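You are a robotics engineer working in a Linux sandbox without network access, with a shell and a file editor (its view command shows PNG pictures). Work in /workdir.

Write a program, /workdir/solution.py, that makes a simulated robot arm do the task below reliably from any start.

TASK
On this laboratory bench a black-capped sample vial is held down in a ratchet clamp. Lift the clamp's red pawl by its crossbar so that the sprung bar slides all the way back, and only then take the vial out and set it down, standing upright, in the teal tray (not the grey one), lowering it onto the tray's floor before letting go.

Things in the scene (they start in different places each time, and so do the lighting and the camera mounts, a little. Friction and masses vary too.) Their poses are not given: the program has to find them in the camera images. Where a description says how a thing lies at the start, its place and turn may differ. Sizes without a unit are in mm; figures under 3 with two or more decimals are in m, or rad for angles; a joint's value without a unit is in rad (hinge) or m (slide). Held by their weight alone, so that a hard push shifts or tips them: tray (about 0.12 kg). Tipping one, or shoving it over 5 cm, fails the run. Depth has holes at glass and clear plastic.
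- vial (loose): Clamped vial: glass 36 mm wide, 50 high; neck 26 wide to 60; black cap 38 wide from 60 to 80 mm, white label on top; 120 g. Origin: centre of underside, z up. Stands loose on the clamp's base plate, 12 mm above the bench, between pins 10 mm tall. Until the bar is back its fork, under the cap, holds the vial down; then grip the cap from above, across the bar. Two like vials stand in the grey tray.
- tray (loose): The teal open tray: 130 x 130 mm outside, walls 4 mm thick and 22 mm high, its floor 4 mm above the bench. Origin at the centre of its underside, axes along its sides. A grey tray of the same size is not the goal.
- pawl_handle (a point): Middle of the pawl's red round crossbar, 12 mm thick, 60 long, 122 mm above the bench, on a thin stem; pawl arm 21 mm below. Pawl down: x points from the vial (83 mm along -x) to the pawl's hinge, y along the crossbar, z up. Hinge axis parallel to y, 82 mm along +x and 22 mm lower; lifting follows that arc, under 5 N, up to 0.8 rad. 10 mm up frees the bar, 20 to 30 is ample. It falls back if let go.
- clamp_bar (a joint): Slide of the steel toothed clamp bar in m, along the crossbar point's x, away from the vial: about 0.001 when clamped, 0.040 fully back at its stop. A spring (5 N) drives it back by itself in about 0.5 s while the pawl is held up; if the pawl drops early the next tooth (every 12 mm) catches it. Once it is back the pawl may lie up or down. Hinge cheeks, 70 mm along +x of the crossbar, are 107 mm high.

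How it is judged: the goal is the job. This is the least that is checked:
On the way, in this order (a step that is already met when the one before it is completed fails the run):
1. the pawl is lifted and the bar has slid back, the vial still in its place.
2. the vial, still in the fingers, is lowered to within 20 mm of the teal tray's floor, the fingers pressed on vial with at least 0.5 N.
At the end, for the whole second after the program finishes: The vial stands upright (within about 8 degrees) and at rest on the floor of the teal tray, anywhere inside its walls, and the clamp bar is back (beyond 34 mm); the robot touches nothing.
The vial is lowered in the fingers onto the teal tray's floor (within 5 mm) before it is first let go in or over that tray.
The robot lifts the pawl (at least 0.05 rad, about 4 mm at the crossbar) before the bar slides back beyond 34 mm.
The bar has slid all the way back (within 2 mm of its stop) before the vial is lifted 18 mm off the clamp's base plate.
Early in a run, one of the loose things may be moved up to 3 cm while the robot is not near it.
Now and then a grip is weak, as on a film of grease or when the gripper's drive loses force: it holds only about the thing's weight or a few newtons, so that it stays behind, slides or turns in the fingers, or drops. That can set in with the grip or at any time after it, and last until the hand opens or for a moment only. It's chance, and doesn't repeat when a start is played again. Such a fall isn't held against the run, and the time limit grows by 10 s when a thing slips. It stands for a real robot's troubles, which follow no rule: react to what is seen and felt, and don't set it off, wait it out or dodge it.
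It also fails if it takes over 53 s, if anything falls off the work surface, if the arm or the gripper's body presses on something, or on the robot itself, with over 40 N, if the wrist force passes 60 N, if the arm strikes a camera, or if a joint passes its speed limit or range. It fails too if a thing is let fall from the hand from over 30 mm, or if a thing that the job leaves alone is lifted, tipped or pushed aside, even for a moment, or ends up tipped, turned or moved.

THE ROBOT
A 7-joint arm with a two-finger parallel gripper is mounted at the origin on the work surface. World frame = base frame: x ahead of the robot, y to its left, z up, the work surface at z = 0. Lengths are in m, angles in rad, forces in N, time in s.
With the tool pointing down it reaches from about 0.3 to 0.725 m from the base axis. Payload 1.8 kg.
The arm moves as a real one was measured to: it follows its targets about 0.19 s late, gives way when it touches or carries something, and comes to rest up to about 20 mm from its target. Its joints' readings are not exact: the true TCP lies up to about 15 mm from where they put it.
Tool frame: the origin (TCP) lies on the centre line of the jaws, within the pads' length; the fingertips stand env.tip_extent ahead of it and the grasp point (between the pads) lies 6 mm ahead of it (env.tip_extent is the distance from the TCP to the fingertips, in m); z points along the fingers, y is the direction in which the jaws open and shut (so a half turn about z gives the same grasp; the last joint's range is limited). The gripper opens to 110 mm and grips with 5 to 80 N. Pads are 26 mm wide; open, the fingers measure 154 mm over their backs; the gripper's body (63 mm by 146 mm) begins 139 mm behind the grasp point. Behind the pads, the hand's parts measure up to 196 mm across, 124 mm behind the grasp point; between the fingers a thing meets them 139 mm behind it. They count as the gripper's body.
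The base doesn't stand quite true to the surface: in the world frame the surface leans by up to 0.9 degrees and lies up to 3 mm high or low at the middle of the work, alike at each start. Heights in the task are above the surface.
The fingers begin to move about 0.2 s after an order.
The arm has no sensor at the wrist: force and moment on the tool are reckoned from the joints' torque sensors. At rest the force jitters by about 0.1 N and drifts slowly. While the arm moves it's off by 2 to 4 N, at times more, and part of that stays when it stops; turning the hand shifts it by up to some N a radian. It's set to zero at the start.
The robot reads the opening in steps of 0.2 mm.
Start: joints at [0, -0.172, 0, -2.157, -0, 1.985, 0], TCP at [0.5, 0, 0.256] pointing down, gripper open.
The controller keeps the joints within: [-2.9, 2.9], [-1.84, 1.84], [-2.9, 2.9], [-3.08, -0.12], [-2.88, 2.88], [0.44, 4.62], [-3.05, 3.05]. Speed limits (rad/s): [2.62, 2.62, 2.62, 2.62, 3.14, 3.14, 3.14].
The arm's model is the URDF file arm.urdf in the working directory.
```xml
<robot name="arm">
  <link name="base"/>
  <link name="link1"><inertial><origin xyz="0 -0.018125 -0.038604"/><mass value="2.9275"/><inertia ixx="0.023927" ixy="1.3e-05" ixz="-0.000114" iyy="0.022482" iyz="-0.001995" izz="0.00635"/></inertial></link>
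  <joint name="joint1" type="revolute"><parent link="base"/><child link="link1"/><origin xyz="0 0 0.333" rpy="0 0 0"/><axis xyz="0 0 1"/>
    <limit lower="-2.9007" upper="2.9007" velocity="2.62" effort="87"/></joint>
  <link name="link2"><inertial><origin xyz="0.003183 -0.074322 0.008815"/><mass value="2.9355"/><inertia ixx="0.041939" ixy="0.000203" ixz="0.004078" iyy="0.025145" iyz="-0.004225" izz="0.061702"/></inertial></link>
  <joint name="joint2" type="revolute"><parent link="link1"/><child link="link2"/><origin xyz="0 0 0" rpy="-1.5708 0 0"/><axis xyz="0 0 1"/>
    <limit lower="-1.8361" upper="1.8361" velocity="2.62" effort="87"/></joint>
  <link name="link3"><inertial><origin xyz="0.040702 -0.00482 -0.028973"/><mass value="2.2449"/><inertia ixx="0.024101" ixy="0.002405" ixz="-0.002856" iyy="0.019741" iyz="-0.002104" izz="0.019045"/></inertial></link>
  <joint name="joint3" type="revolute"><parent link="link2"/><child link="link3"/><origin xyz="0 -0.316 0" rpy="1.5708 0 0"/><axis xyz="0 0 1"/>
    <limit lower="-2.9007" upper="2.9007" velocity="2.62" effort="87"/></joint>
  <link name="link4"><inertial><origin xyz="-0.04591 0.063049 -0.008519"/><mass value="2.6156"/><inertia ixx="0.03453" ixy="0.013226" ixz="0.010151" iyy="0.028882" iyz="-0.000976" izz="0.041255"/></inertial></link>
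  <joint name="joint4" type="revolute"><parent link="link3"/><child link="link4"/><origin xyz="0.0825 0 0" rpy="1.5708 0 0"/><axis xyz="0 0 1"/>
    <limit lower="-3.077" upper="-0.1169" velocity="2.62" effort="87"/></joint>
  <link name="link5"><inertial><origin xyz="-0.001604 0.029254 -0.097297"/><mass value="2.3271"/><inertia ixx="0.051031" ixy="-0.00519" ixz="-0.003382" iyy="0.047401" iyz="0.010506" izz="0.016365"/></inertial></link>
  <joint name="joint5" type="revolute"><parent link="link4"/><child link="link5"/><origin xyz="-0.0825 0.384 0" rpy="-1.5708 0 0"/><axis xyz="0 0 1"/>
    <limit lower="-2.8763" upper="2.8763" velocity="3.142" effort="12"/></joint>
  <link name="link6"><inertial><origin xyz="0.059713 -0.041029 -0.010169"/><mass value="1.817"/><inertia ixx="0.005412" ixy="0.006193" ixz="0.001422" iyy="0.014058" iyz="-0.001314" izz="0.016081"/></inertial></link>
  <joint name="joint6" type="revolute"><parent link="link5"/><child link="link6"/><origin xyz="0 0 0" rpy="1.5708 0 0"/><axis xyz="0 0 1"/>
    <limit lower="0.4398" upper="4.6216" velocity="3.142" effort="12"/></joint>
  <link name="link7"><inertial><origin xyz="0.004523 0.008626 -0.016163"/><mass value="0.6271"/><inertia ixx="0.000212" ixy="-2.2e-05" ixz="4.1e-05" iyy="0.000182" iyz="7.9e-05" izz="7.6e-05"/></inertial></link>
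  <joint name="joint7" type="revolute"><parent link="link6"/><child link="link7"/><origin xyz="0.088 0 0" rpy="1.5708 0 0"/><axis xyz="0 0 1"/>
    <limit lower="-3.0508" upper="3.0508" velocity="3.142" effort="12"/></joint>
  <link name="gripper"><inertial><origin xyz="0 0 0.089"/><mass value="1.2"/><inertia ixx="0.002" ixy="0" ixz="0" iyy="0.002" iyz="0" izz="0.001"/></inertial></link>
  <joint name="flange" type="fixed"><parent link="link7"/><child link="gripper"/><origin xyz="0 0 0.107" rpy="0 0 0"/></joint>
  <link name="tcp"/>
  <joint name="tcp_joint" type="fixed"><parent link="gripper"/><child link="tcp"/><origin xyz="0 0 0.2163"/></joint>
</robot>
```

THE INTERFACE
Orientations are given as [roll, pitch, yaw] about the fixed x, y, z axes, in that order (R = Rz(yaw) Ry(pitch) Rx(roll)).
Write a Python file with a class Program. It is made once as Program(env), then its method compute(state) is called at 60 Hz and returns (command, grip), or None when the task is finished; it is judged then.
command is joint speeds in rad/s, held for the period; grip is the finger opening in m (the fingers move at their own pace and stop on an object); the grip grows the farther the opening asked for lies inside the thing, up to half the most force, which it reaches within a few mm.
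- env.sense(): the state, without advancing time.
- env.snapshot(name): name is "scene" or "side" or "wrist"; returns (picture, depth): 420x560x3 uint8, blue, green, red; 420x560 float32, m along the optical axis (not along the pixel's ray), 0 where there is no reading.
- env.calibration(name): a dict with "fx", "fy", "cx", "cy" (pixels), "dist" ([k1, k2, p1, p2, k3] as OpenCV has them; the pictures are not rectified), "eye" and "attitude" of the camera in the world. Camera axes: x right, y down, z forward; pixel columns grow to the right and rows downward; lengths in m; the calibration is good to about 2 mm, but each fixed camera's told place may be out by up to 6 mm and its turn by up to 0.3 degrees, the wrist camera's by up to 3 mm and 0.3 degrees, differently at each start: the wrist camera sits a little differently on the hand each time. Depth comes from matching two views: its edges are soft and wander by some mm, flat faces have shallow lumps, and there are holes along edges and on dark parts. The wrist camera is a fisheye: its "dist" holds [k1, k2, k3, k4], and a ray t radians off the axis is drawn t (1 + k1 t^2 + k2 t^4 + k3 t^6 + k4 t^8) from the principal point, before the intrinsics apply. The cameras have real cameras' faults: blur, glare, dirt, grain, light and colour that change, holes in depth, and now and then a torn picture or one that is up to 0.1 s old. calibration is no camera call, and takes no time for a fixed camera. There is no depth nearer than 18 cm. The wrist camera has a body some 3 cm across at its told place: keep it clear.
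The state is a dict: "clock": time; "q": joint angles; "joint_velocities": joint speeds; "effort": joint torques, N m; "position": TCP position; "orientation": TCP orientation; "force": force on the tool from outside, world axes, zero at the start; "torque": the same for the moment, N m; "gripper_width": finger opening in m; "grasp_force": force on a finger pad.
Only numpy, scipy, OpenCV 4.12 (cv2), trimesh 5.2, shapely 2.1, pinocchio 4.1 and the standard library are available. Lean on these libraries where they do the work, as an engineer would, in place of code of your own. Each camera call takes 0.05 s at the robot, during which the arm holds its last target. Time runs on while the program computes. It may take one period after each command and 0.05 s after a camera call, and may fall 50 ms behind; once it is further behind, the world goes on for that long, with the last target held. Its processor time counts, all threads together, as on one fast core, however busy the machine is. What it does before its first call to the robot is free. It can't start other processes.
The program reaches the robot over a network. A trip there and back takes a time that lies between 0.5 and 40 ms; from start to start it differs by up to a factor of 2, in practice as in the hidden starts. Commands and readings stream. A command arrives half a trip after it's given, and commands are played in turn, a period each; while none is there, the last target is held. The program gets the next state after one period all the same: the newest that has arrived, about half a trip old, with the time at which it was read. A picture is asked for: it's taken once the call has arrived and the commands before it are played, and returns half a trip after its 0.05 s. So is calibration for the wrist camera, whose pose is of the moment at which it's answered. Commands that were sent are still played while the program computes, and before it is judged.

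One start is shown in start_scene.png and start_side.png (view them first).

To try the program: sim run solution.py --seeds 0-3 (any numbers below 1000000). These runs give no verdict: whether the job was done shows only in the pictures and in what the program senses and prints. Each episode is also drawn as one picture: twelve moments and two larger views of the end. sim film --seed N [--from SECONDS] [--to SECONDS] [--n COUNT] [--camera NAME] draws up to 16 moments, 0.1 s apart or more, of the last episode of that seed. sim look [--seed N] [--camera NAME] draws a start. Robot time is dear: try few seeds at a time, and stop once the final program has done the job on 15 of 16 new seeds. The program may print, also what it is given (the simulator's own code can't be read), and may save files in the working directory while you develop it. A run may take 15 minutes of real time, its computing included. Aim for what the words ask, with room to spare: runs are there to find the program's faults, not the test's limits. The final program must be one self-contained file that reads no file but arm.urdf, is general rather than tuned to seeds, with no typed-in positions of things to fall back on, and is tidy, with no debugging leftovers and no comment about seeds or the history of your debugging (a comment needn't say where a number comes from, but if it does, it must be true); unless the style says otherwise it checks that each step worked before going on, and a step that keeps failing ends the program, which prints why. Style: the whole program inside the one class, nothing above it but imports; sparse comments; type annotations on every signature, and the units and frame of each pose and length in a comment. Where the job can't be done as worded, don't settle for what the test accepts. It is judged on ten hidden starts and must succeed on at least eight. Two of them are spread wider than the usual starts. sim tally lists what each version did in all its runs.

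View /workdir/start_scene.png

View /workdir/start_side.png

```bash
cd /workdir; ls -la; sim --help; sim run --help; sim look --help; sim film --help; nproc; python3 -V
```

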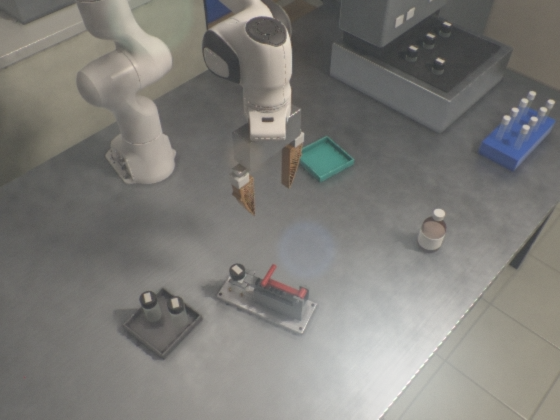

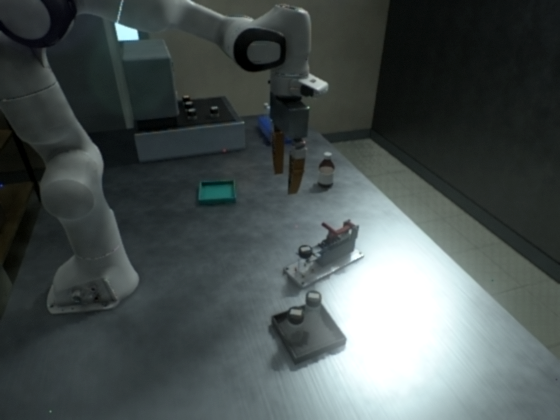

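```text
total 532
drwxr-xr-x  3 agent agent   4096 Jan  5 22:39 .
drwxr-xr-x 23 root  root    4096 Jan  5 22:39 ..
-rw-r--r--  1 agent agent   3548 Jan  1  1970 arm.urdf
drwxr-xr-x  2 agent agent   4096 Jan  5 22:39 pics
-rw-r--r--  1 agent agent 274670 Jan  1  1970 start_scene.png
-rw-r--r--  1 agent agent 248023 Jan  1  1970 start_side.png
usage: sim [-h] {run,look,film,tally} ...

positional arguments:
  {run,look,film,tally}

options:
  -h, --help            show this help message and exit
usage: sim run [-h] [--seeds SEEDS] [--film] program

positional arguments:
  program

options:
  -h, --help     show this help message and exit
  --seeds SEEDS
  --film
usage: sim look [-h] [--seed SEED] [--camera CAMERA]

options:
  -h, --help       show this help message and exit
  --seed SEED
  --camera CAMERA
usage: sim film [-h] [--seed SEED] [--from START] [--to STOP] [--n N]
                [--camera CAMERA]

options:
  -h, --help       show this help message and exit
  --seed SEED
  --from START
  --to STOP
  --n N
  --camera CAMERA
4
Python 3.13.15
```

```bash
cd /workdir; for s in 0 1 2 3 4 5; do sim look --seed $s; done; sim look --seed 0 --camera wrist; ls pics; sim tally
```

```text
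picture: /workdir/pics/look_1.png
picture: /workdir/pics/look_2.png
picture: /workdir/pics/look_3.png
picture: /workdir/pics/look_4.png
picture: /workdir/pics/look_5.png
picture: /workdir/pics/look_6.png
picture: /workdir/pics/look_7.png
look_1.png
look_2.png
look_3.png
look_4.png
look_5.png
look_6.png
look_7.png
no runs yet
```

```bash
cd /workdir; python3 -c "
import cv2,numpy as np
im=[cv2.imread(f'pics/look_{i}.png') for i in range(1,8)]
print([i.shape for i in im])
cv2.imwrite('m.png',np.vstack([np.hstack(im[:3]),np.hstack(im[3:6])]))"
```

View /workdir/m.png

View /workdir/pics/look_7.png

```text
[(420, 560, 3), (420, 560, 3), (420, 560, 3), (420, 560, 3), (420, 560, 3), (420, 560, 3), (420, 560, 3)]
```

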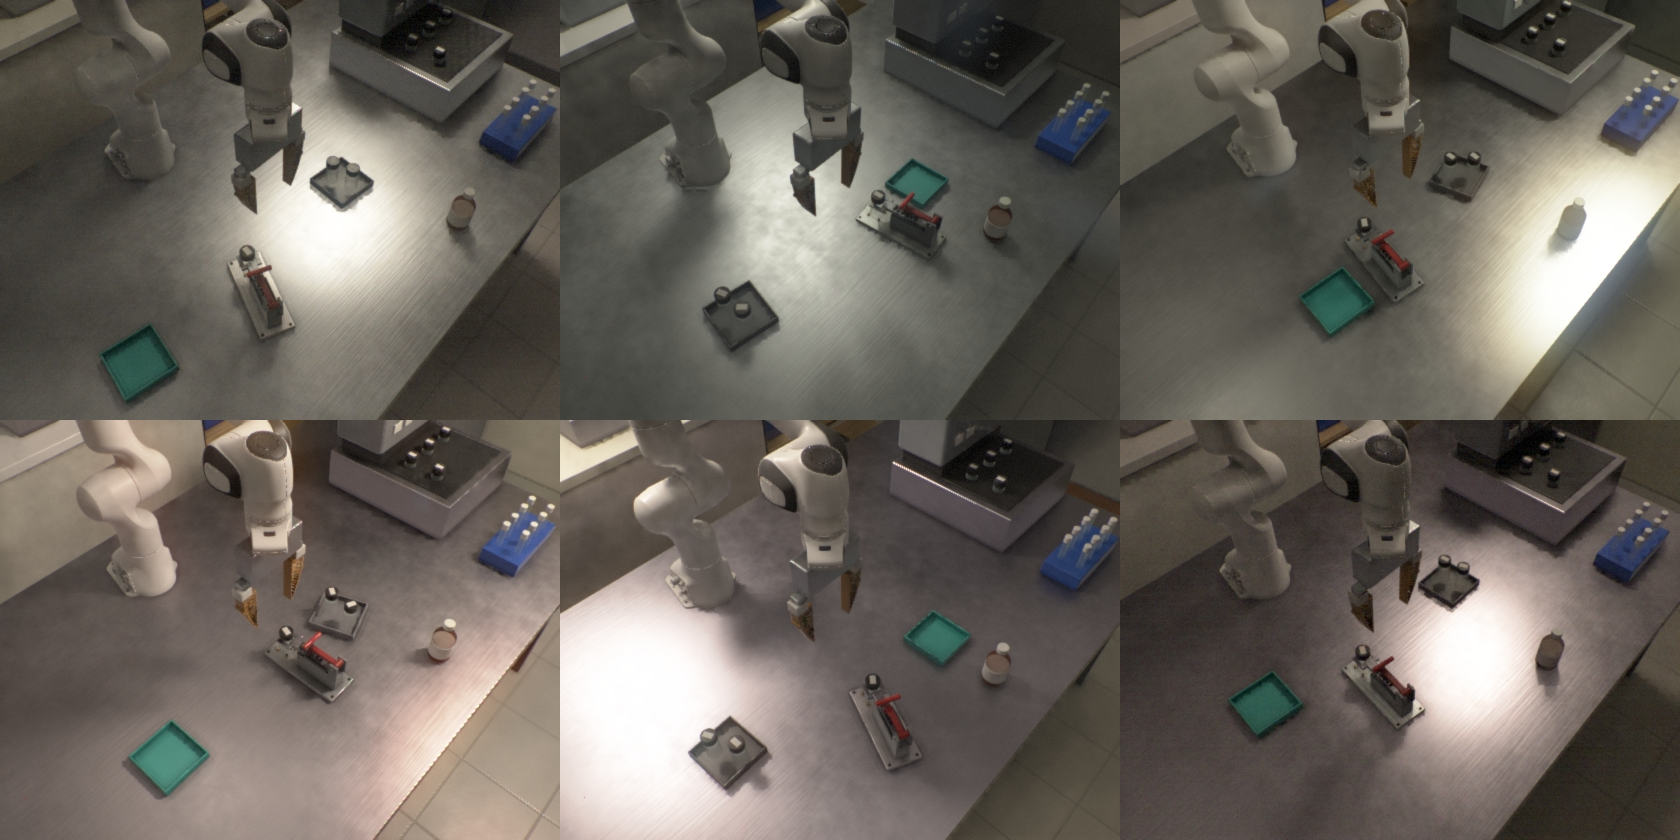

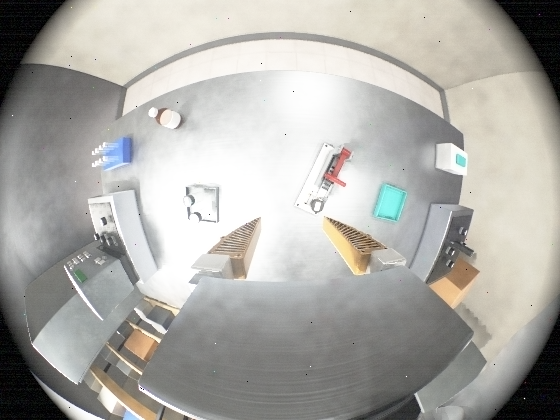

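```bash
cd /workdir; mkdir -p d; cat > p0.py <<'E'
import numpy as np, pickle, time, os
class Program:
    def __init__(s, env):
        s.env=env
    def compute(s, st):
        e=s.env; D={'st':st,'tip':e.tip_extent}
        for n in ('scene','side','wrist'):
            D[n]=[e.snapshot(n) for _ in range(2)]; D[n+'c']=e.calibration(n)
        k=len([f for f in os.listdir('d') if f.startswith('s')])
        pickle.dump(D,open(f'd/s{time.time_ns()}.pkl','wb'))
        print(st, e.tip_extent,[D[n+'c'] for n in ('scene','side','wrist')], e.sense()['clock'],dir(e))
        return None
E
time sim run p0.py --seeds 0-3; ls d
```

```text
seed 0: ran (1.64 s)
  peaks (forces smoothed over 0.04 s; joint_speed as a share of its limit): {'wrist_N': 0.03, 'joint_speed': 0.0}
  printed:
    {'clock': 0.0, 'q': array([-6.68649218e-06, -1.67580205e-01,  1.30217447e-05, -2.15650200e+00,
           -1.40200296e-07,  1.98502515e+00,  1.28570596e-05]), 'joint_velocities': array([-0.0014131 , -0.00073915, -0.00142025, -0.00020483,  0.00053292,
            0.00217646,  0.00023321]), 'effort': array([ -0.23750588, -27.53405813,  -0.39353975,  25.46236721,
             0.73095071,   2.71946788,   0.05716714]), 'position': array([4.99794020e-01, 2.86739101e-06, 2.54163827e-01]), 'orientation': array([ 3.14159030e+00,  3.89663630e-03, -6.65635756e-06]), 'force': array([0., 0., 0.]), 'torque': array([-0.00418359, -0.0027061 , -0.00629278]), 'grasp_force': 0.0, 'gripper_width': 0.110416} 0.025 [{'fx': 532.4666666666667, 'fy': 532.4666666666667, 'cx': 284.98333333333335, 'cy': 223.5, 'dist': array([-0.0007,  0.    ,  0.    ,  0.    ,  0.    ]), 'eye': array([ 1.05096048, -0.56390268,  1.1376016 ]), 'attitude': array([-2.47151220e+00,  1.36259693e-03,  7.34505227e-01])}, {'fx': 383.55333333333334, 'fy': 383.55333333333334, 'cx': 279.5, 'cy': 209.5, 'dist': array([-0.05,  0.06,  0.  ,  0.  ,  0.  ]), 'eye': array([ 0.21200152, -0.86747697,  0.72227081]), 'attitude': array([-2.15479557,  0.00536218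, -0.32137797])}, {'fx': 133.4375, 'fy': 133.17499999999998, 'cx': 280.375, 'cy': 207.44375, 'dist': array([ 0.1013, -0.0175,  0.    ,  0.    ]), 'eye': array([0.58340325, 0.0197871 , 0.44933084]), 'attitude': array([ 2.88712399e+00, -1.24504758e-04, -1.57054955e+00])}] 0.3417 ['PlanningError', '__class__', '__delattr__', '__dict__', '__dir__', '__doc__', '__eq__', '__format__', '__ge__', '__getattribute__', '__getstate__', '__gt__', '__hash__', '__init__', '__init_subclass__', '__le__', '__lt__', '__module__', '__ne__', '__new__', '__reduce__', '__reduce_ex__', '__repr__', '__setattr__', '__sizeof__', '__str__', '__subclasshook__', '__weakref__', 'calibration', 'sense', 'snapshot', 'tip_extent']
seed 1: ran (1.63 s)
  peaks (forces smoothed over 0.04 s; joint_speed as a share of its limit): {'wrist_N': 0.03, 'joint_speed': 0.0}
  printed:
    {'clock': 0.0, 'q': array([ 1.56557751e-06, -1.67572642e-01,  1.51350025e-06, -2.15651021e+00,
            2.19090798e-06,  1.98504698e+00, -3.45375875e-06]), 'joint_velocities': array([-0.0012025 , -0.00020429,  0.00132747,  0.00104108,  0.00071371,
            0.00108326,  0.00064582]), 'effort': array([ -0.23498235, -27.51528071,  -0.38451276,  25.48471963,
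             0.7476774 ,   2.72667973,   0.05687313]), 'position': array([4.99797168e-01, 2.07922272e-06, 2.54158070e-01]), 'orientation': array([-3.14159089e+00,  3.89058579e-03,  5.62882414e-06]), 'force': array([0., 0., 0.]), 'torque': array([ 0.00620978, -0.01420769,  0.00420349]), 'grasp_force': 0.0, 'gripper_width': 0.110416} 0.025 [{'fx': 532.4666666666667, 'fy': 532.4666666666667, 'cx': 284.98333333333335, 'cy': 223.5, 'dist': array([-0.0007,  0.    ,  0.    ,  0.    ,  0.    ]), 'eye': array([ 1.05334049, -0.58501594,  1.09903315]), 'attitude': array([-2.44243946, -0.00392431,  0.71803701])}, {'fx': 383.55333333333334, 'fy': 383.55333333333334, 'cx': 279.5, 'cy': 209.5, 'dist': array([-0.05,  0.06,  0.  ,  0.  ,  0.  ]), 'eye': array([ 0.21172378, -0.85326113,  0.73680446]), 'attitude': array([-2.16849988,  0.03562313, -0.34085994])}, {'fx': 133.4375, 'fy': 133.17499999999998, 'cx': 280.375, 'cy': 207.44375, 'dist': array([ 0.1013, -0.0175,  0.    ,  0.    ]), 'eye': array([0.58340354, 0.01978965, 0.44932973]), 'attitude': array([ 2.88712437e+00, -1.24482854e-04, -1.57054932e+00])}] 0.3333 ['PlanningError', '__class__', '__delattr__', '__dict__', '__dir__', '__doc__', '__eq__', '__format__', '__ge__', '__getattribute__', '__getstate__', '__gt__', '__hash__', '__init__', '__init_subclass__', '__le__', '__lt__', '__module__', '__ne__', '__new__', '__reduce__', '__reduce_ex__', '__repr__', '__setattr__', '__sizeof__', '__str__', '__subclasshook__', '__weakref__', 'calibration', 'sense', 'snapshot', 'tip_extent']
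seed 2: ran (1.64 s)
  peaks (forces smoothed over 0.04 s; joint_speed as a share of its limit): {'wrist_N': 0.03, 'joint_speed': 0.0}
  printed:
    {'clock': 0.0, 'q': array([ 1.26728485e-05, -1.67572360e-01,  6.82089756e-06, -2.15650277e+00,
           -6.78714583e-06,  1.98505360e+00,  2.04575187e-06]), 'joint_velocities': array([ 0.00092487,  0.00037033,  0.00063558, -0.00125478,  0.00053592,
            0.00034841,  0.00020063]), 'effort': array([ -0.23784463, -27.53251626,  -0.41257711,  25.46216239,
             0.73609499,   2.72074228,   0.03685638]), 'position': array([4.99802297e-01, 7.83730104e-06, 2.54162011e-01]), 'orientation': array([3.14158531e+00, 3.87680337e-03, 2.00799407e-05]), 'force': array([0., 0., 0.]), 'torque': array([ 0.00156391,  0.00815903, -0.00444371]), 'grasp_force': 0.0, 'gripper_width': 0.110416} 0.025 [{'fx': 532.4666666666667, 'fy': 532.4666666666667, 'cx': 284.98333333333335, 'cy': 223.5, 'dist': array([-0.0007,  0.    ,  0.    ,  0.    ,  0.    ]), 'eye': array([ 1.07011503, -0.55763398,  1.12321272]), 'attitude': array([-2.47410232,  0.01661341,  0.73455365])}, {'fx': 383.55333333333334, 'fy': 383.55333333333334, 'cx': 279.5, 'cy': 209.5, 'dist': array([-0.05,  0.06,  0.  ,  0.  ,  0.  ]), 'eye': array([ 0.20823139, -0.8495001 ,  0.75862994]), 'attitude': array([-2.18865805e+00,  1.39295459e-03, -3.40208714e-01])}, {'fx': 133.4375, 'fy': 133.17499999999998, 'cx': 280.375, 'cy': 207.44375, 'dist': array([ 0.1013, -0.0175,  0.    ,  0.    ]), 'eye': array([0.58340404, 0.01979415, 0.44932729]), 'attitude': array([ 2.88712399e+00, -1.24504758e-04, -1.57054955e+00])}] 0.3417 ['PlanningError', '__class__', '__delattr__', '__dict__', '__dir__', '__doc__', '__eq__', '__format__', '__ge__', '__getattribute__', '__getstate__', '__gt__', '__hash__', '__init__', '__init_subclass__', '__le__', '__lt__', '__module__', '__ne__', '__new__', '__reduce__', '__reduce_ex__', '__repr__', '__setattr__', '__sizeof__', '__str__', '__subclasshook__',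 '__weakref__', 'calibration', 'sense', 'snapshot', 'tip_extent']
seed 3: ran (1.65 s)
  peaks (forces smoothed over 0.04 s; joint_speed as a share of its limit): {'wrist_N': 0.03, 'joint_speed': 0.0}
  printed:
    {'clock': 0.0, 'q': array([ 4.66932600e-06, -1.67573845e-01, -1.42122049e-06, -2.15650370e+00,
            1.32973182e-05,  1.98504263e+00,  4.64786422e-06]), 'joint_velocities': array([ 1.73108722e-04,  6.54569302e-04, -5.11718762e-04, -9.19455458e-04,
           -1.61828546e-04, -8.86221560e-04,  1.28182293e-05]), 'effort': array([ -0.21878065, -27.52449765,  -0.40277362,  25.44501385,
             0.73560681,   2.73164117,   0.06079206]), 'position': array([4.99798485e-01, 5.11645685e-06, 2.54161360e-01]), 'orientation': array([-3.14158028e+00,  3.88722492e-03, -6.73117671e-06]), 'force': array([0., 0., 0.]), 'torque': array([-0.00413288, -0.00574545, -0.00878579]), 'grasp_force': 0.0, 'gripper_width': 0.110416} 0.025 [{'fx': 532.4666666666667, 'fy': 532.4666666666667, 'cx': 284.98333333333335, 'cy': 223.5, 'dist': array([-0.0007,  0.    ,  0.    ,  0.    ,  0.    ]), 'eye': array([ 1.06935196, -0.57308424,  1.12437524]), 'attitude': array([-2.47069554,  0.00633722,  0.73835762])}, {'fx': 383.55333333333334, 'fy': 383.55333333333334, 'cx': 279.5, 'cy': 209.5, 'dist': array([-0.05,  0.06,  0.  ,  0.  ,  0.  ]), 'eye': array([ 0.19155762, -0.84362964,  0.72337241]), 'attitude': array([-2.15994492,  0.00228547, -0.33605117])}, {'fx': 133.4375, 'fy': 133.17499999999998, 'cx': 280.375, 'cy': 207.44375, 'dist': array([ 0.1013, -0.0175,  0.    ,  0.    ]), 'eye': array([0.58340424, 0.01978931, 0.44933012]), 'attitude': array([ 2.88712399e+00, -1.24616143e-04, -1.57054929e+00])}] 0.35 ['PlanningError', '__class__', '__delattr__', '__dict__', '__dir__', '__doc__', '__eq__', '__format__', '__ge__', '__getattribute__', '__getstate__', '__gt__', '__hash__', '__init__', '__init_subclass__', '__le__', '__lt__', '__module__', '__ne__', '__new__', '__reduce__', '__reduce_ex__',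 '__repr__', '__setattr__', '__sizeof__', '__str__', '__subclasshook__', '__weakref__', 'calibration', 'sense', 'snapshot', 'tip_extent']
4 run
s1799213836201469371.pkl
s1799213836546600520.pkl
s1799213836556073625.pkl
s1799213836721167472.pkl

real	0m6.511s
user	0m0.023s
sys	0m0.014s
```

```bash
cd /workdir; cat > u.py <<'E'
import numpy as np, cv2, pickle, glob
from scipy.spatial.transform import Rotation as Ro
def rays(c):
    u,v=np.meshgrid(np.arange(560.),np.arange(420.))
    K=np.array([[c['fx'],0,c['cx']],[0,c['fy'],c['cy']],[0,0,1]])
    if len(c['dist'])==4:
        x=(u-c['cx'])/c['fx'];y=(v-c['cy'])/c['fy'];r=np.hypot(x,y)
        t=np.linspace(0,2,2000);k=c['dist'];th=np.interp(r,t*(1+k[0]*t**2+k[1]*t**4),t)
        s=np.tan(np.minimum(th,1.5))/r
        return np.dstack([x*s,y*s,np.ones_like(x)])
    p=cv2.undistortPoints(np.dstack([u,v]).reshape(-1,1,2),K,c['dist']).reshape(420,560,2)
    return np.dstack([p,np.ones((420,560))])
def cloud(d,c):
    return (rays(c)*d[...,None])@Ro.from_euler('xyz',c['attitude']).as_matrix().T+c['eye']
def hm(d,c,lo=-.02,hi=.14):
    z=cloud(d,c)[...,2]
    im=cv2.applyColorMap(np.clip((z-lo)/(hi-lo)*255,0,255).astype('u1'),cv2.COLORMAP_TURBO);im[d==0]=0
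    return im
E
python3 -c "
from u import *
D=pickle.load(open(sorted(glob.glob('d/s*'))[0],'rb'))
N=('scene','side','wrist')
cv2.imwrite('m.png',np.vstack([np.hstack([D[n][0][0] for n in N]),np.hstack([hm(D[n][0][1],D[n+'c']) for n in N])]))"
```

View /workdir/m.png

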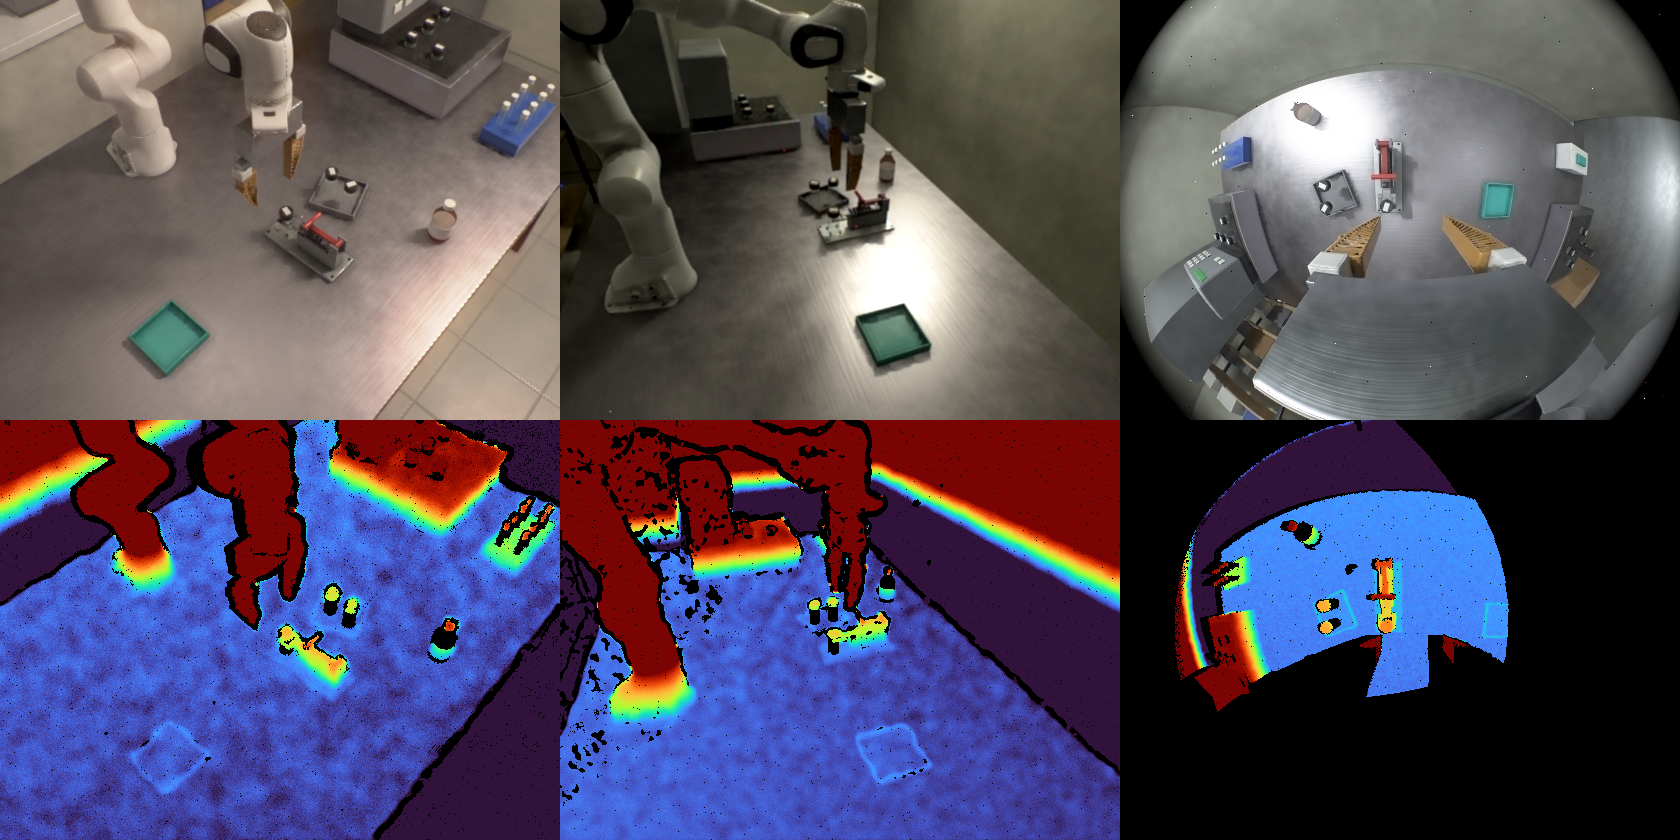

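```bash
cd /workdir; cat > a1.py <<'E'
from u import *
rows=[]
for f in sorted(glob.glob('d/s*')):
    D=pickle.load(open(f,'rb'))
    im,d=D['wrist'][0];c=D['wristc'];P=cloud(d,c)
    b,g,r=cv2.split(im.astype(float));red=(r>1.6*g)&(r>1.6*b)&(r>50)&(d>0)&(P[...,2]>.08)&(P[...,2]<.15)&(abs(P[...,1])<.25)
    v,u=[int(x.mean()) for x in np.nonzero(red)]
    z=lambda a:cv2.resize(a[v-45:v+65,u-40:u+40],None,fx=5,fy=5,interpolation=cv2.INTER_CUBIC)
    rows.append(np.vstack([z(im),z(hm(d,c))]))
    for n in ('scene','side','wrist'):
        Q=cloud(D[n][0][1],D[n+'c']).reshape(-1,3);Q=Q[(abs(Q[:,2])<.03)&(Q[:,0]>.3)&(Q[:,0]<.8)&(abs(Q[:,1])<.4)]
        A=np.c_[Q[:,0]-.5,Q[:,1],np.ones(len(Q))];m=np.ones(len(Q),bool)
        for t in (.01,.006,.004): w=np.linalg.lstsq(A[m],Q[m,2])[0];m=abs(A@w-Q[:,2])<t
        print(n,w.round(4),(A@w-Q[:,2])[m].std().round(4))
    print(P[red].mean(0))
cv2.imwrite('m.png',np.hstack(rows))
E
python3 a1.py
```

View /workdir/m.png

```text
scene [-0.0129  0.0064 -0.0047] 0.0021
side [-0.0099  0.001  -0.0065] 0.0019
wrist [ 0.0077 -0.0018  0.0069] 0.0015
[0.60406338 0.05915917 0.11702943]
scene [-0.0122  0.012   0.0101] 0.0021
side [-0.014   0.0127 -0.0049] 0.002
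wrist [0.0089 0.0009 0.0034] 0.0015
[ 0.61206145 -0.12957457  0.11411021]
scene [-0.0124  0.0147 -0.0017] 0.0021
side [-0.0069  0.0107 -0.0011] 0.002
wrist [ 0.009  -0.0059  0.0059] 0.0016
[ 0.56965452 -0.06614071  0.10985421]
scene [-0.0107  0.0119 -0.0057] 0.0021
side [-0.0109  0.0091 -0.0064] 0.002
wrist [ 0.0079 -0.0016  0.001 ] 0.0015
[0.61390925 0.19085547 0.11419336]
```

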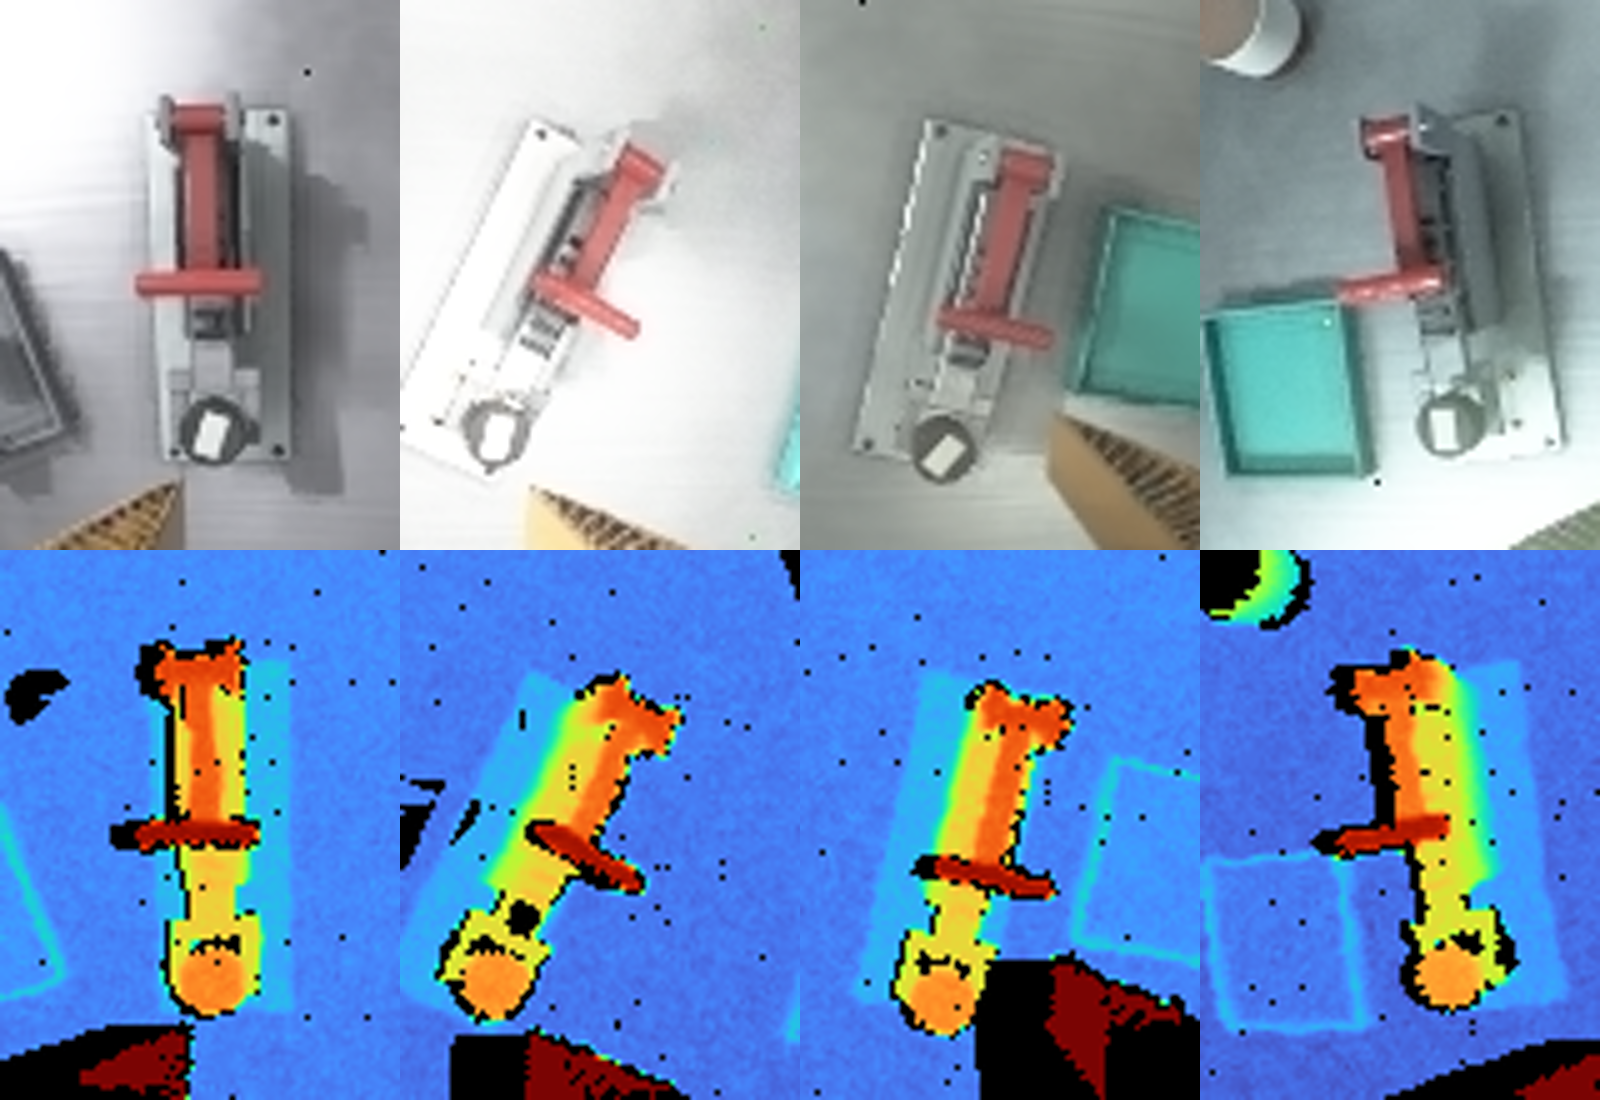

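```bash
cd /workdir; cat > p1.py <<'E'
import numpy as np, pickle, pinocchio as pin
class Program:
    def __init__(s, env):
        s.env=env; s.m=pin.buildModelFromUrdf('arm.urdf'); s.d=s.m.createData(); s.f=s.m.getFrameId('tcp'); s.g=s.run(); s.L=[]
    def compute(s, st):
        s.st=st
        r=next(s.g,None)
        if r is None: pickle.dump(s.L,open('d/p1.pkl','wb'))
        return r
    def run(s):
        q=s.st['q'].copy(); p=s.st['position'].copy(); R=np.diag([1.,-1,-1])
        for dp,T in [((0,.2,0),1.2),((0,0,-.05),.8),((.005,0,0),.4),((0,-.005,0),.4),((0,0,.005),.4),((-.1,-.3,.03),1.5),((0,0,-.04),2.5)]:
            p0=p.copy()
            for i in range(int((T+.9)*60)):
                u=min(1,i/60/T); p=p0+np.array(dp)*(10*u**3-15*u**4+6*u**5); q0=q.copy()
                for _ in range(2):
                    J=pin.computeFrameJacobian(s.m,s.d,q,s.f,pin.LOCAL_WORLD_ALIGNED); pin.framesForwardKinematics(s.m,s.d,q); M=s.d.oMf[s.f]
                    q=q+np.linalg.pinv(J)@np.r_[p-M.translation,pin.log3(R@M.rotation.T)]
                s.L.append((s.st,p.copy(),q.copy()))
                yield (q-q0)*60, .11 if s.st['clock']<5 or s.st['clock']>8 else 0.02
E
sim run p1.py --seeds 0; python3 -c "import matplotlib; print('mpl')"; python3 -c "
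import pickle,numpy as np
np.set_printoptions(precision=1,suppress=True,linewidth=200)
L=pickle.load(open('d/p1.pkl','rb'))
for s,p,q in L[::10]: print('%.2f'%s['clock'],p*1e3,(s['position']-p)*1e3,(s['q']-q)*1e3,s['force'],round(s['gripper_width']*1e3,1))
"
```

```text
seed 0: ran (14.81 s)
  peaks (forces smoothed over 0.04 s; joint_speed as a share of its limit): {'wrist_N': 1.74, 'joint_speed': 0.24}
seed 0 drawn, picture: /workdir/pics/film_5_0.png
1 run
0.00 [499.8   0.  254.2] [0. 0. 0.] [ 0.   3.6  0.   4.7  0.  -5.   0. ] [0. 0. 0.] 110.4
0.17 [499.8   4.3 254.2] [ 0.  -4.3  0. ] [-3.6  3.5 -4.8  4.7 -0.9 -5.  -7.9] [ 0.1 -0.   0.1] 110.4
0.33 [499.8  27.  254.2] [  0.  -26.4   0. ] [-22.3   1.5 -28.8   2.4  -5.5  -4.9 -49.7] [-0.6 -1.9  0. ] 110.0
0.50 [499.8  69.3 254.2] [ -0.2 -56.3  -0. ] [ -48.   -10.4  -59.1  -10.8  -13.1   -3.8 -108.4] [ 0.1 -2.3 -0.7] 110.0
0.67 [499.8 120.7 254.2] [ -2.5 -71.4  -0.6] [ -58.4  -37.4  -72.1  -42.3  -17.7   -1.  -135.3] [-0.7 -1.4 -1. ] 110.0
0.83 [499.8 165.9 254.2] [ -6.4 -64.5  -1.3] [ -49.3  -62.3  -61.1  -72.   -13.1    3.6 -123.5] [-1.3  0.6  0.8] 110.0
1.00 [499.8 192.9 254.2] [ -8.4 -42.1  -1.1] [-28.3 -62.2 -35.7 -72.3  -9.    7.7 -82.2] [-1.2  1.3 -0.8] 110.0
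1.17 [499.8 200.  254.2] [ -8.2 -16.2  -1.5] [ -6.8 -39.4 -10.5 -48.5  -7.7   8.9 -35.4] [-1.1  1.7 -0.1] 110.0
1.33 [499.8 200.  254.2] [-5.8 -5.  -2.5] [  1.1 -20.1  -1.  -29.2  -7.7   9.  -14.8] [-1.1  0.9  0.1] 110.0
1.50 [499.8 200.  254.2] [-4.  -4.2 -3. ] [  1.1 -13.3  -1.2 -22.8  -7.7   9.  -13.2] [-0.4  0.8 -0.8] 110.0
1.67 [499.8 200.  254.2] [-3.5 -4.  -2.8] [  1.1 -12.5  -1.2 -21.6  -7.7   9.  -12.8] [-0.1  1.  -0.9] 110.0
1.83 [499.8 200.  254.2] [-3.4 -4.  -2.7] [  1.1 -12.5  -1.2 -21.2  -7.7   9.  -12.7] [-0.   0.8 -1.1] 110.0
2.00 [499.8 200.  254.2] [-3.4 -4.  -2.7] [  1.1 -12.5  -1.2 -21.2  -7.7   9.  -12.7] [ 0.1  0.9 -1.1] 110.0
2.17 [499.8 200.  253.9] [-3.4 -4.  -2.4] [  1.1 -12.7  -1.2 -20.7  -7.7   8.3 -12.7] [ 0.1  1.  -1.4] 110.0
2.33 [499.8 200.  246.6] [-3.4 -3.9  4.9] [  0.9 -17.3  -1.6  -6.9  -6.7 -10.  -13.4] [ 0.   1.  -1.4] 110.0
2.50 [499.8 200.  229.2] [-3.7 -4.  20. ] [  0.5 -25.5  -2.4  24.   -4.  -53.1 -15.2] [-0.4  0.1 -1.3] 110.0
2.67 [499.8 200.  211.8] [-2.2 -3.1 26.4] [  0.1 -25.2  -3.1  42.   -0.6 -73.5 -17. ] [-0.7  0.9 -0. ] 110.0
2.83 [499.8 200.  204.4] [-1.8 -2.6 14.4] [ -0.1 -11.1  -3.4  28.    1.1 -50.1 -17.3] [-0.4  0.2 -0.9] 110.0
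3.00 [499.8 200.  204.2] [-2.4 -2.5  0.9] [ -0.1   4.6  -3.4  11.6   1.1 -23.8 -16.8] [-0.2  0.6 -1.9] 110.0
3.17 [499.8 200.  204.2] [-2.1 -2.3 -1.4] [ -0.1   7.6  -3.4   9.    1.1 -18.2 -16.6] [ 0.8  0.3 -1.1] 110.0
3.33 [499.8 200.  204.2] [-1.8 -2.2 -1.3] [ -0.1   7.6  -3.4   9.    1.1 -16.9 -16.6] [ 0.3  0.3 -0.6] 110.0
3.50 [499.8 200.  204.2] [-1.7 -2.1 -1.3] [ -0.1   7.6  -3.4   9.    1.1 -16.8 -16.6] [-0.2  0.3 -0.3] 110.0
3.67 [499.8 200.  204.2] [-1.7 -2.1 -1.3] [ -0.1   7.6  -3.4   9.    1.1 -16.7 -16.6] [-0.2  0.3 -0.5] 110.0
3.83 [499.8 200.  204.2] [-1.7 -2.1 -1.3] [ -0.1   7.5  -3.4   8.9   1.1 -16.7 -16.6] [-0.2  0.2 -0.6] 110.0
4.00 [502.3 200.  204.2] [-4.2 -2.1 -1.3] [  0.6   0.6  -2.7   0.8   2.8 -15.3 -16.1] [-0.4  0.4 -0.5] 110.0
4.17 [504.8 200.  204.2] [-6.3 -2.  -1.2] [  1.3  -6.2  -2.1  -7.4   4.5 -12.8 -15.7] [-0.3  0.8 -0.6] 110.0
4.33 [504.8 200.  204.2] [-6.  -1.9 -1.1] [  1.3  -6.3  -2.1  -7.5   4.6 -11.4 -15.6] [-0.1  0.5 -1. ] 110.0
4.50 [504.8 200.  204.2] [-5.9 -1.8 -1.1] [  1.3  -6.3  -2.1  -7.5   4.6 -11.1 -15.7] [-0.1  0.4 -1.1] 110.0
4.67 [504.8 200.  204.2] [-5.9 -1.8 -1.1] [  1.3  -6.3  -2.1  -7.5   4.6 -11.1 -15.7] [-0.2  0.3 -1.2] 110.0
4.83 [504.8 200.  204.2] [-5.9 -1.8 -1.1] [  1.3  -6.3  -2.1  -7.4   4.6 -11.1 -15.7] [-0.2  0.3 -1.1] 110.0
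5.00 [504.8 200.  204.2] [-5.9 -1.8 -1.1] [  1.3  -6.3  -2.1  -7.5   4.5 -11.1 -15.7] [-0.3  0.4 -1.1] 110.0
5.17 [504.8 199.8 204.2] [-5.9 -1.6 -1.1] [  1.4  -6.1  -1.9  -7.2   4.5 -11.1 -15.3] [-0.3  0.2 -1.1] 110.0
5.33 [504.8 196.7 204.2] [-5.9  1.5 -1.1] [  4.2  -2.7   0.8  -3.2   3.7 -11.8  -9.4] [-0.3  0.4 -1.1] 74.4
5.50 [504.8 195.  204.2] [-5.5  2.2 -1.1] [  4.8  -0.9   1.2  -1.    3.3 -12.3  -6.1] [-0.3  0.2 -1.1] 23.5
5.67 [504.8 195.  204.2] [-4.6  0.1 -1.1] [  2.6  -0.9  -0.8  -1.    3.3 -12.2  -6.1] [-0.2  0.1 -0.7] 20.2
5.83 [504.8 195.  204.2] [-4.4 -0.5 -1.1] [  1.9  -0.9  -1.2  -1.    3.3 -12.3  -6.1] [-0.4  0.4 -0.9] 20.0
6.00 [504.8 195.  204.2] [-4.4 -0.5 -1.1] [  2.   -0.9  -1.2  -1.    3.3 -12.2  -6.1] [-0.2  0.2 -0.8] 20.0
6.17 [504.8 195.  204.2] [-4.4 -0.5 -1.1] [  1.9  -0.9  -1.2  -1.    3.3 -12.2  -6.1] [-0.3  0.3 -1. ] 20.0
6.33 [504.8 195.  204.2] [-4.4 -0.5 -1.1] [  1.9  -0.9  -1.2  -1.    3.3 -12.3  -6.1] [-0.1  0.3 -1.1] 20.0
6.50 [504.8 195.  204.7] [-4.4 -0.5 -1.6] [  2.   -0.4  -1.2  -1.8   3.1 -11.   -6. ] [-0.1  0.3 -0.9] 20.0
6.67 [504.8 195.  208.1] [-4.4 -0.5 -5. ] [ 2.1  2.9 -1.1 -7.1  2.4 -2.5 -5.5] [-0.2  0.3 -1. ] 20.0
6.83 [504.8 195.  209.2] [-4.3 -0.5 -5.9] [ 2.1  3.9 -1.1 -8.4  2.1  0.1 -5.3] [-0.4  0.5 -1.4] 20.0
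7.00 [504.8 195.  209.2] [-3.7 -0.2 -5.2] [ 2.1  3.9 -1.1 -6.9  2.1  0.1 -5.3] [-1.   0.8 -0.9] 20.0
7.17 [504.8 195.  209.2] [-3.4 -0.1 -5. ] [ 2.1  3.9 -1.1 -6.3  2.1  0.1 -5.3] [-1.1  0.8 -0.7] 20.0
7.33 [504.8 195.  209.2] [-3.4 -0.1 -5. ] [ 2.1  3.9 -1.1 -6.3  2.1  0.1 -5.3] [-1.   0.7 -0.9] 20.0
7.50 [504.8 195.  209.2] [-3.4 -0.1 -5. ] [ 2.1  3.9 -1.1 -6.3  2.1  0.1 -5.3] [-0.9  0.6 -0.9] 20.0
7.67 [504.8 195.  209.2] [-3.4 -0.1 -5. ] [ 2.1  3.9 -1.1 -6.3  2.1  0.1 -5.3] [-0.8  0.8 -1. ] 20.0
7.83 [504.2 193.2 209.3] [-2.8  1.7 -5.2] [ 3.5  7.8  0.4 -2.3  1.2 -0.1 -1.9] [-0.8  0.8 -0.9] 20.0
8.00 [499.  177.6 210.9] [ 2.5 16.8 -6.7] [15.3 39.8 13.1 31.1 -5.6 -2.  27.1] [-1.1  1.1 -0.5] 20.0
8.17 [487.  141.6 214.5] [16.4 45.1 -9.2] [ 36.4 104.7  38.9  97.8 -16.5  -2.7  90.4] [-0.4  1.8 -0.7] 20.0
8.33 [469.1  88.1 219.9] [ 31.7  69.  -12.3] [ 54.7 161.6  68.4 147.8 -19.3   4.2 144.3] [0.3 1.5 0.1] 49.0
8.50 [448.6  26.3 226. ] [ 42.2  77.5 -13.6] [ 64.6 178.8  88.9 151.8  -3.6  18.4 168.7] [ 0.7  2.5 -1. ] 104.9
8.67 [429.2 -31.8 231.8] [ 42.6  71.4 -11.6] [ 63.5 152.8  90.4 119.   25.5  24.3 158.9] [-0.5  0.9 -1.5] 109.8
8.83 [414.6 -75.7 236.2] [34.4 53.2 -7.9] [ 49.2 103.9  71.4  73.7  40.3  22.4 122.7] [-0.5 -0.7  0.1] 110.0
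9.00 [406.7 -99.2 238.6] [22.  28.3 -4.6] [26.  58.8 39.2 38.4 32.  17.1 74.6] [-1.6 -1.4  0.1] 110.0
9.17 [ 404.8 -105.   239.2] [11.4  7.2 -2.3] [ 5.3 31.3  8.9 20.1 19.6 12.5 30.5] [-0.6 -0.6 -0. ] 110.0
9.33 [ 404.8 -105.   239.2] [ 7.4  0.4 -1.8] [-0.8 21.6 -1.9 13.2 14.6 11.6 13.4] [-0.1  0.3  0.3] 110.0
9.50 [ 404.8 -105.   239.2] [ 6.7  0.6 -2.5] [-0.8 21.1 -1.8 11.4 14.5 11.6 11.9] [ 0.3  0.5 -0.9] 110.0
9.67 [ 404.8 -105.   239.2] [ 6.5  0.7 -2.7] [-0.8 21.1 -1.9 10.9 14.5 11.6 11.6] [-0.2 -0.2 -0.5] 110.0
9.83 [ 404.8 -105.   239.2] [ 6.5  0.7 -2.7] [-0.8 21.1 -1.9 10.9 14.5 11.6 11.5] [-0.  -0.4 -0.4] 110.0
10.00 [ 404.8 -105.   239.2] [ 6.5  0.7 -2.7] [-0.8 21.1 -1.9 10.9 14.5 11.6 11.4] [-0.1 -0.5 -0.2] 110.0
10.17 [ 404.8 -105.   239.2] [ 6.5  0.7 -2.7] [-0.8 21.1 -1.8 10.9 14.5 11.5 11.5] [-0.1 -0.4 -0.2] 110.0
10.33 [ 404.8 -105.   238.9] [ 6.5  0.7 -2.4] [-0.8 20.9 -1.8 11.4 14.5 10.8 11.5] [ 0.  -0.4 -0.2] 110.0
10.50 [ 404.8 -105.   237.9] [ 6.4  0.7 -1.5] [-0.8 20.1 -1.6 13.2 14.5  8.1 11.5] [-0.  -0.1 -0.2] 110.0
10.67 [ 404.8 -105.   235.9] [ 6.   0.9 -0.1] [-0.8 18.5 -1.3 15.8 14.6  2.8 11.5] [ 0.5 -0.3  0.3] 110.0
10.83 [ 404.8 -105.   233. ] [4.9 1.2 1.6] [-0.7 16.  -0.9 18.8 14.7 -5.4 11.6] [-0.3  0.3  0.8] 110.0
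11.00 [ 404.8 -105.   229.1] [3.1 1.7 3.5] [ -0.7  12.7  -0.3  21.7  14.8 -16.   11.7] [ 0.2  0.6 -1.1] 110.0
11.17 [ 404.8 -105.   224.6] [0.7 2.4 5.3] [ -0.6   8.6   0.5  24.2  14.9 -28.5  11.9] [-0.9 -0.1 -1.2] 110.0
11.33 [ 404.8 -105.   219.7] [-0.8  3.   6.8] [ -0.6   3.9   1.3  24.7  14.9 -35.9  12.1] [-1.3 -0.  -1. ] 110.0
11.50 [ 404.8 -105.   214.7] [-1.5  3.5  7.7] [ -0.6  -1.    2.1  22.6  14.7 -37.5  12.3] [-0.6  0.5 -0.6] 110.0
11.67 [ 404.8 -105.   210.1] [-1.9  3.9  7.7] [ -0.5  -4.    2.9  20.   14.6 -37.   12.6] [-0.4  0.3 -0.2] 110.0
11.83 [ 404.8 -105.   206. ] [-1.9  4.2  7. ] [ -0.5  -4.1   3.6  17.8  14.5 -34.8  12.8] [ 0.2  0.3 -0.8] 110.0
12.00 [ 404.8 -105.   202.9] [-1.9  4.4  5.8] [ -0.6  -2.8   4.1  15.8  14.5 -31.7  12.9] [ 0.2 -0.1 -0.9] 110.0
12.17 [ 404.8 -105.   200.7] [-1.8  4.6  4.4] [ -0.6  -1.2   4.5  13.7  14.5 -28.2  13.1] [-0.3  0.2 -0.8] 110.0
12.33 [ 404.8 -105.   199.6] [-1.8  4.7  3.2] [ -0.6   0.3   4.7  11.6  14.5 -24.8  13.2] [-1.   1.3  0.2] 110.0
12.50 [ 404.8 -105.   199.2] [-1.8  4.7  2.2] [ -0.6   1.4   4.8   9.9  14.5 -21.9  13.2] [0.1 0.8 0.1] 110.0
12.67 [ 404.8 -105.   199.2] [-1.7  4.8  1.7] [ -0.6   2.    4.8   9.   14.5 -20.4  13.2] [-0.   0.9 -0.2] 110.0
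12.83 [ 404.8 -105.   199.2] [-1.7  4.7  1.6] [ -0.6   2.    4.8   8.9  14.5 -20.1  13.2] [ 0.2  1.  -0. ] 110.0
13.00 [ 404.8 -105.   199.2] [-1.7  4.7  1.6] [ -0.6   2.    4.8   8.9  14.5 -20.   13.2] [ 0.2  0.9 -0. ] 110.0
13.17 [ 404.8 -105.   199.2] [-1.7  4.7  1.6] [ -0.6   2.    4.8   8.9  14.5 -20.   13.2] [0.2 0.9 0.1] 110.0
13.33 [ 404.8 -105.   199.2] [-1.7  4.7  1.6] [ -0.6   2.    4.8   8.9  14.5 -20.   13.2] [ 0.1  0.9 -0. ] 110.0
Traceback (most recent call last):
  File "<string>", line 1, in <module>
    import matplotlib; print('mpl')
    ^^^^^^^^^^^^^^^^^
ModuleNotFoundError: No module named 'matplotlib'
```

```bash
cd /workdir; cat > a2.py <<'E'
import pickle,numpy as np
from scipy.optimize import least_squares
L=pickle.load(open('d/p1.pkl','rb'))
Q=np.array([s['q'] for s,_,_ in L]);C=np.array([q for _,_,q in L]);t=np.arange(len(L))/60
for j in range(7):
    def sim(x):
        d,tau,f,b=x;c=np.interp(t-d,t,C[:,j])+b;q=Q[0,j];o=[]
        for ci in c:
            o.append(q);e=ci-q;q+=np.sign(e)*max(abs(e)-f,0)/tau/60
        return np.array(o)-Q[:,j]
    r=least_squares(sim,[.1,.1,.005,0],x_scale=[.1,.1,.01,.01]);print(j,r.x.round(4),r.fun.std().round(4))
E
python3 a2.py
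```

```text
0 [0.2    0.0124 0.0002 0.0002] 0.002
1 [0.1815 0.1093 0.0119 0.0088] 0.0055
2 [ 0.1833  0.0142  0.0015 -0.0013] 0.0021
3 [ 0.1426  0.164   0.0141 -0.005 ] 0.003
4 [0.0471 0.1213 0.0137 0.0007] 0.0009
5 [ 0.1011  0.1268  0.0126 -0.0034] 0.0025
6 [ 0.2     0.0155  0.014  -0.0014] 0.0022
/workdir/a2.py:9: RuntimeWarning: overflow encountered in scalar divide
  o.append(q);e=ci-q;q+=np.sign(e)*max(abs(e)-f,0)/tau/60
/workdir/a2.py:9: RuntimeWarning: invalid value encountered in scalar add
  o.append(q);e=ci-q;q+=np.sign(e)*max(abs(e)-f,0)/tau/60
```

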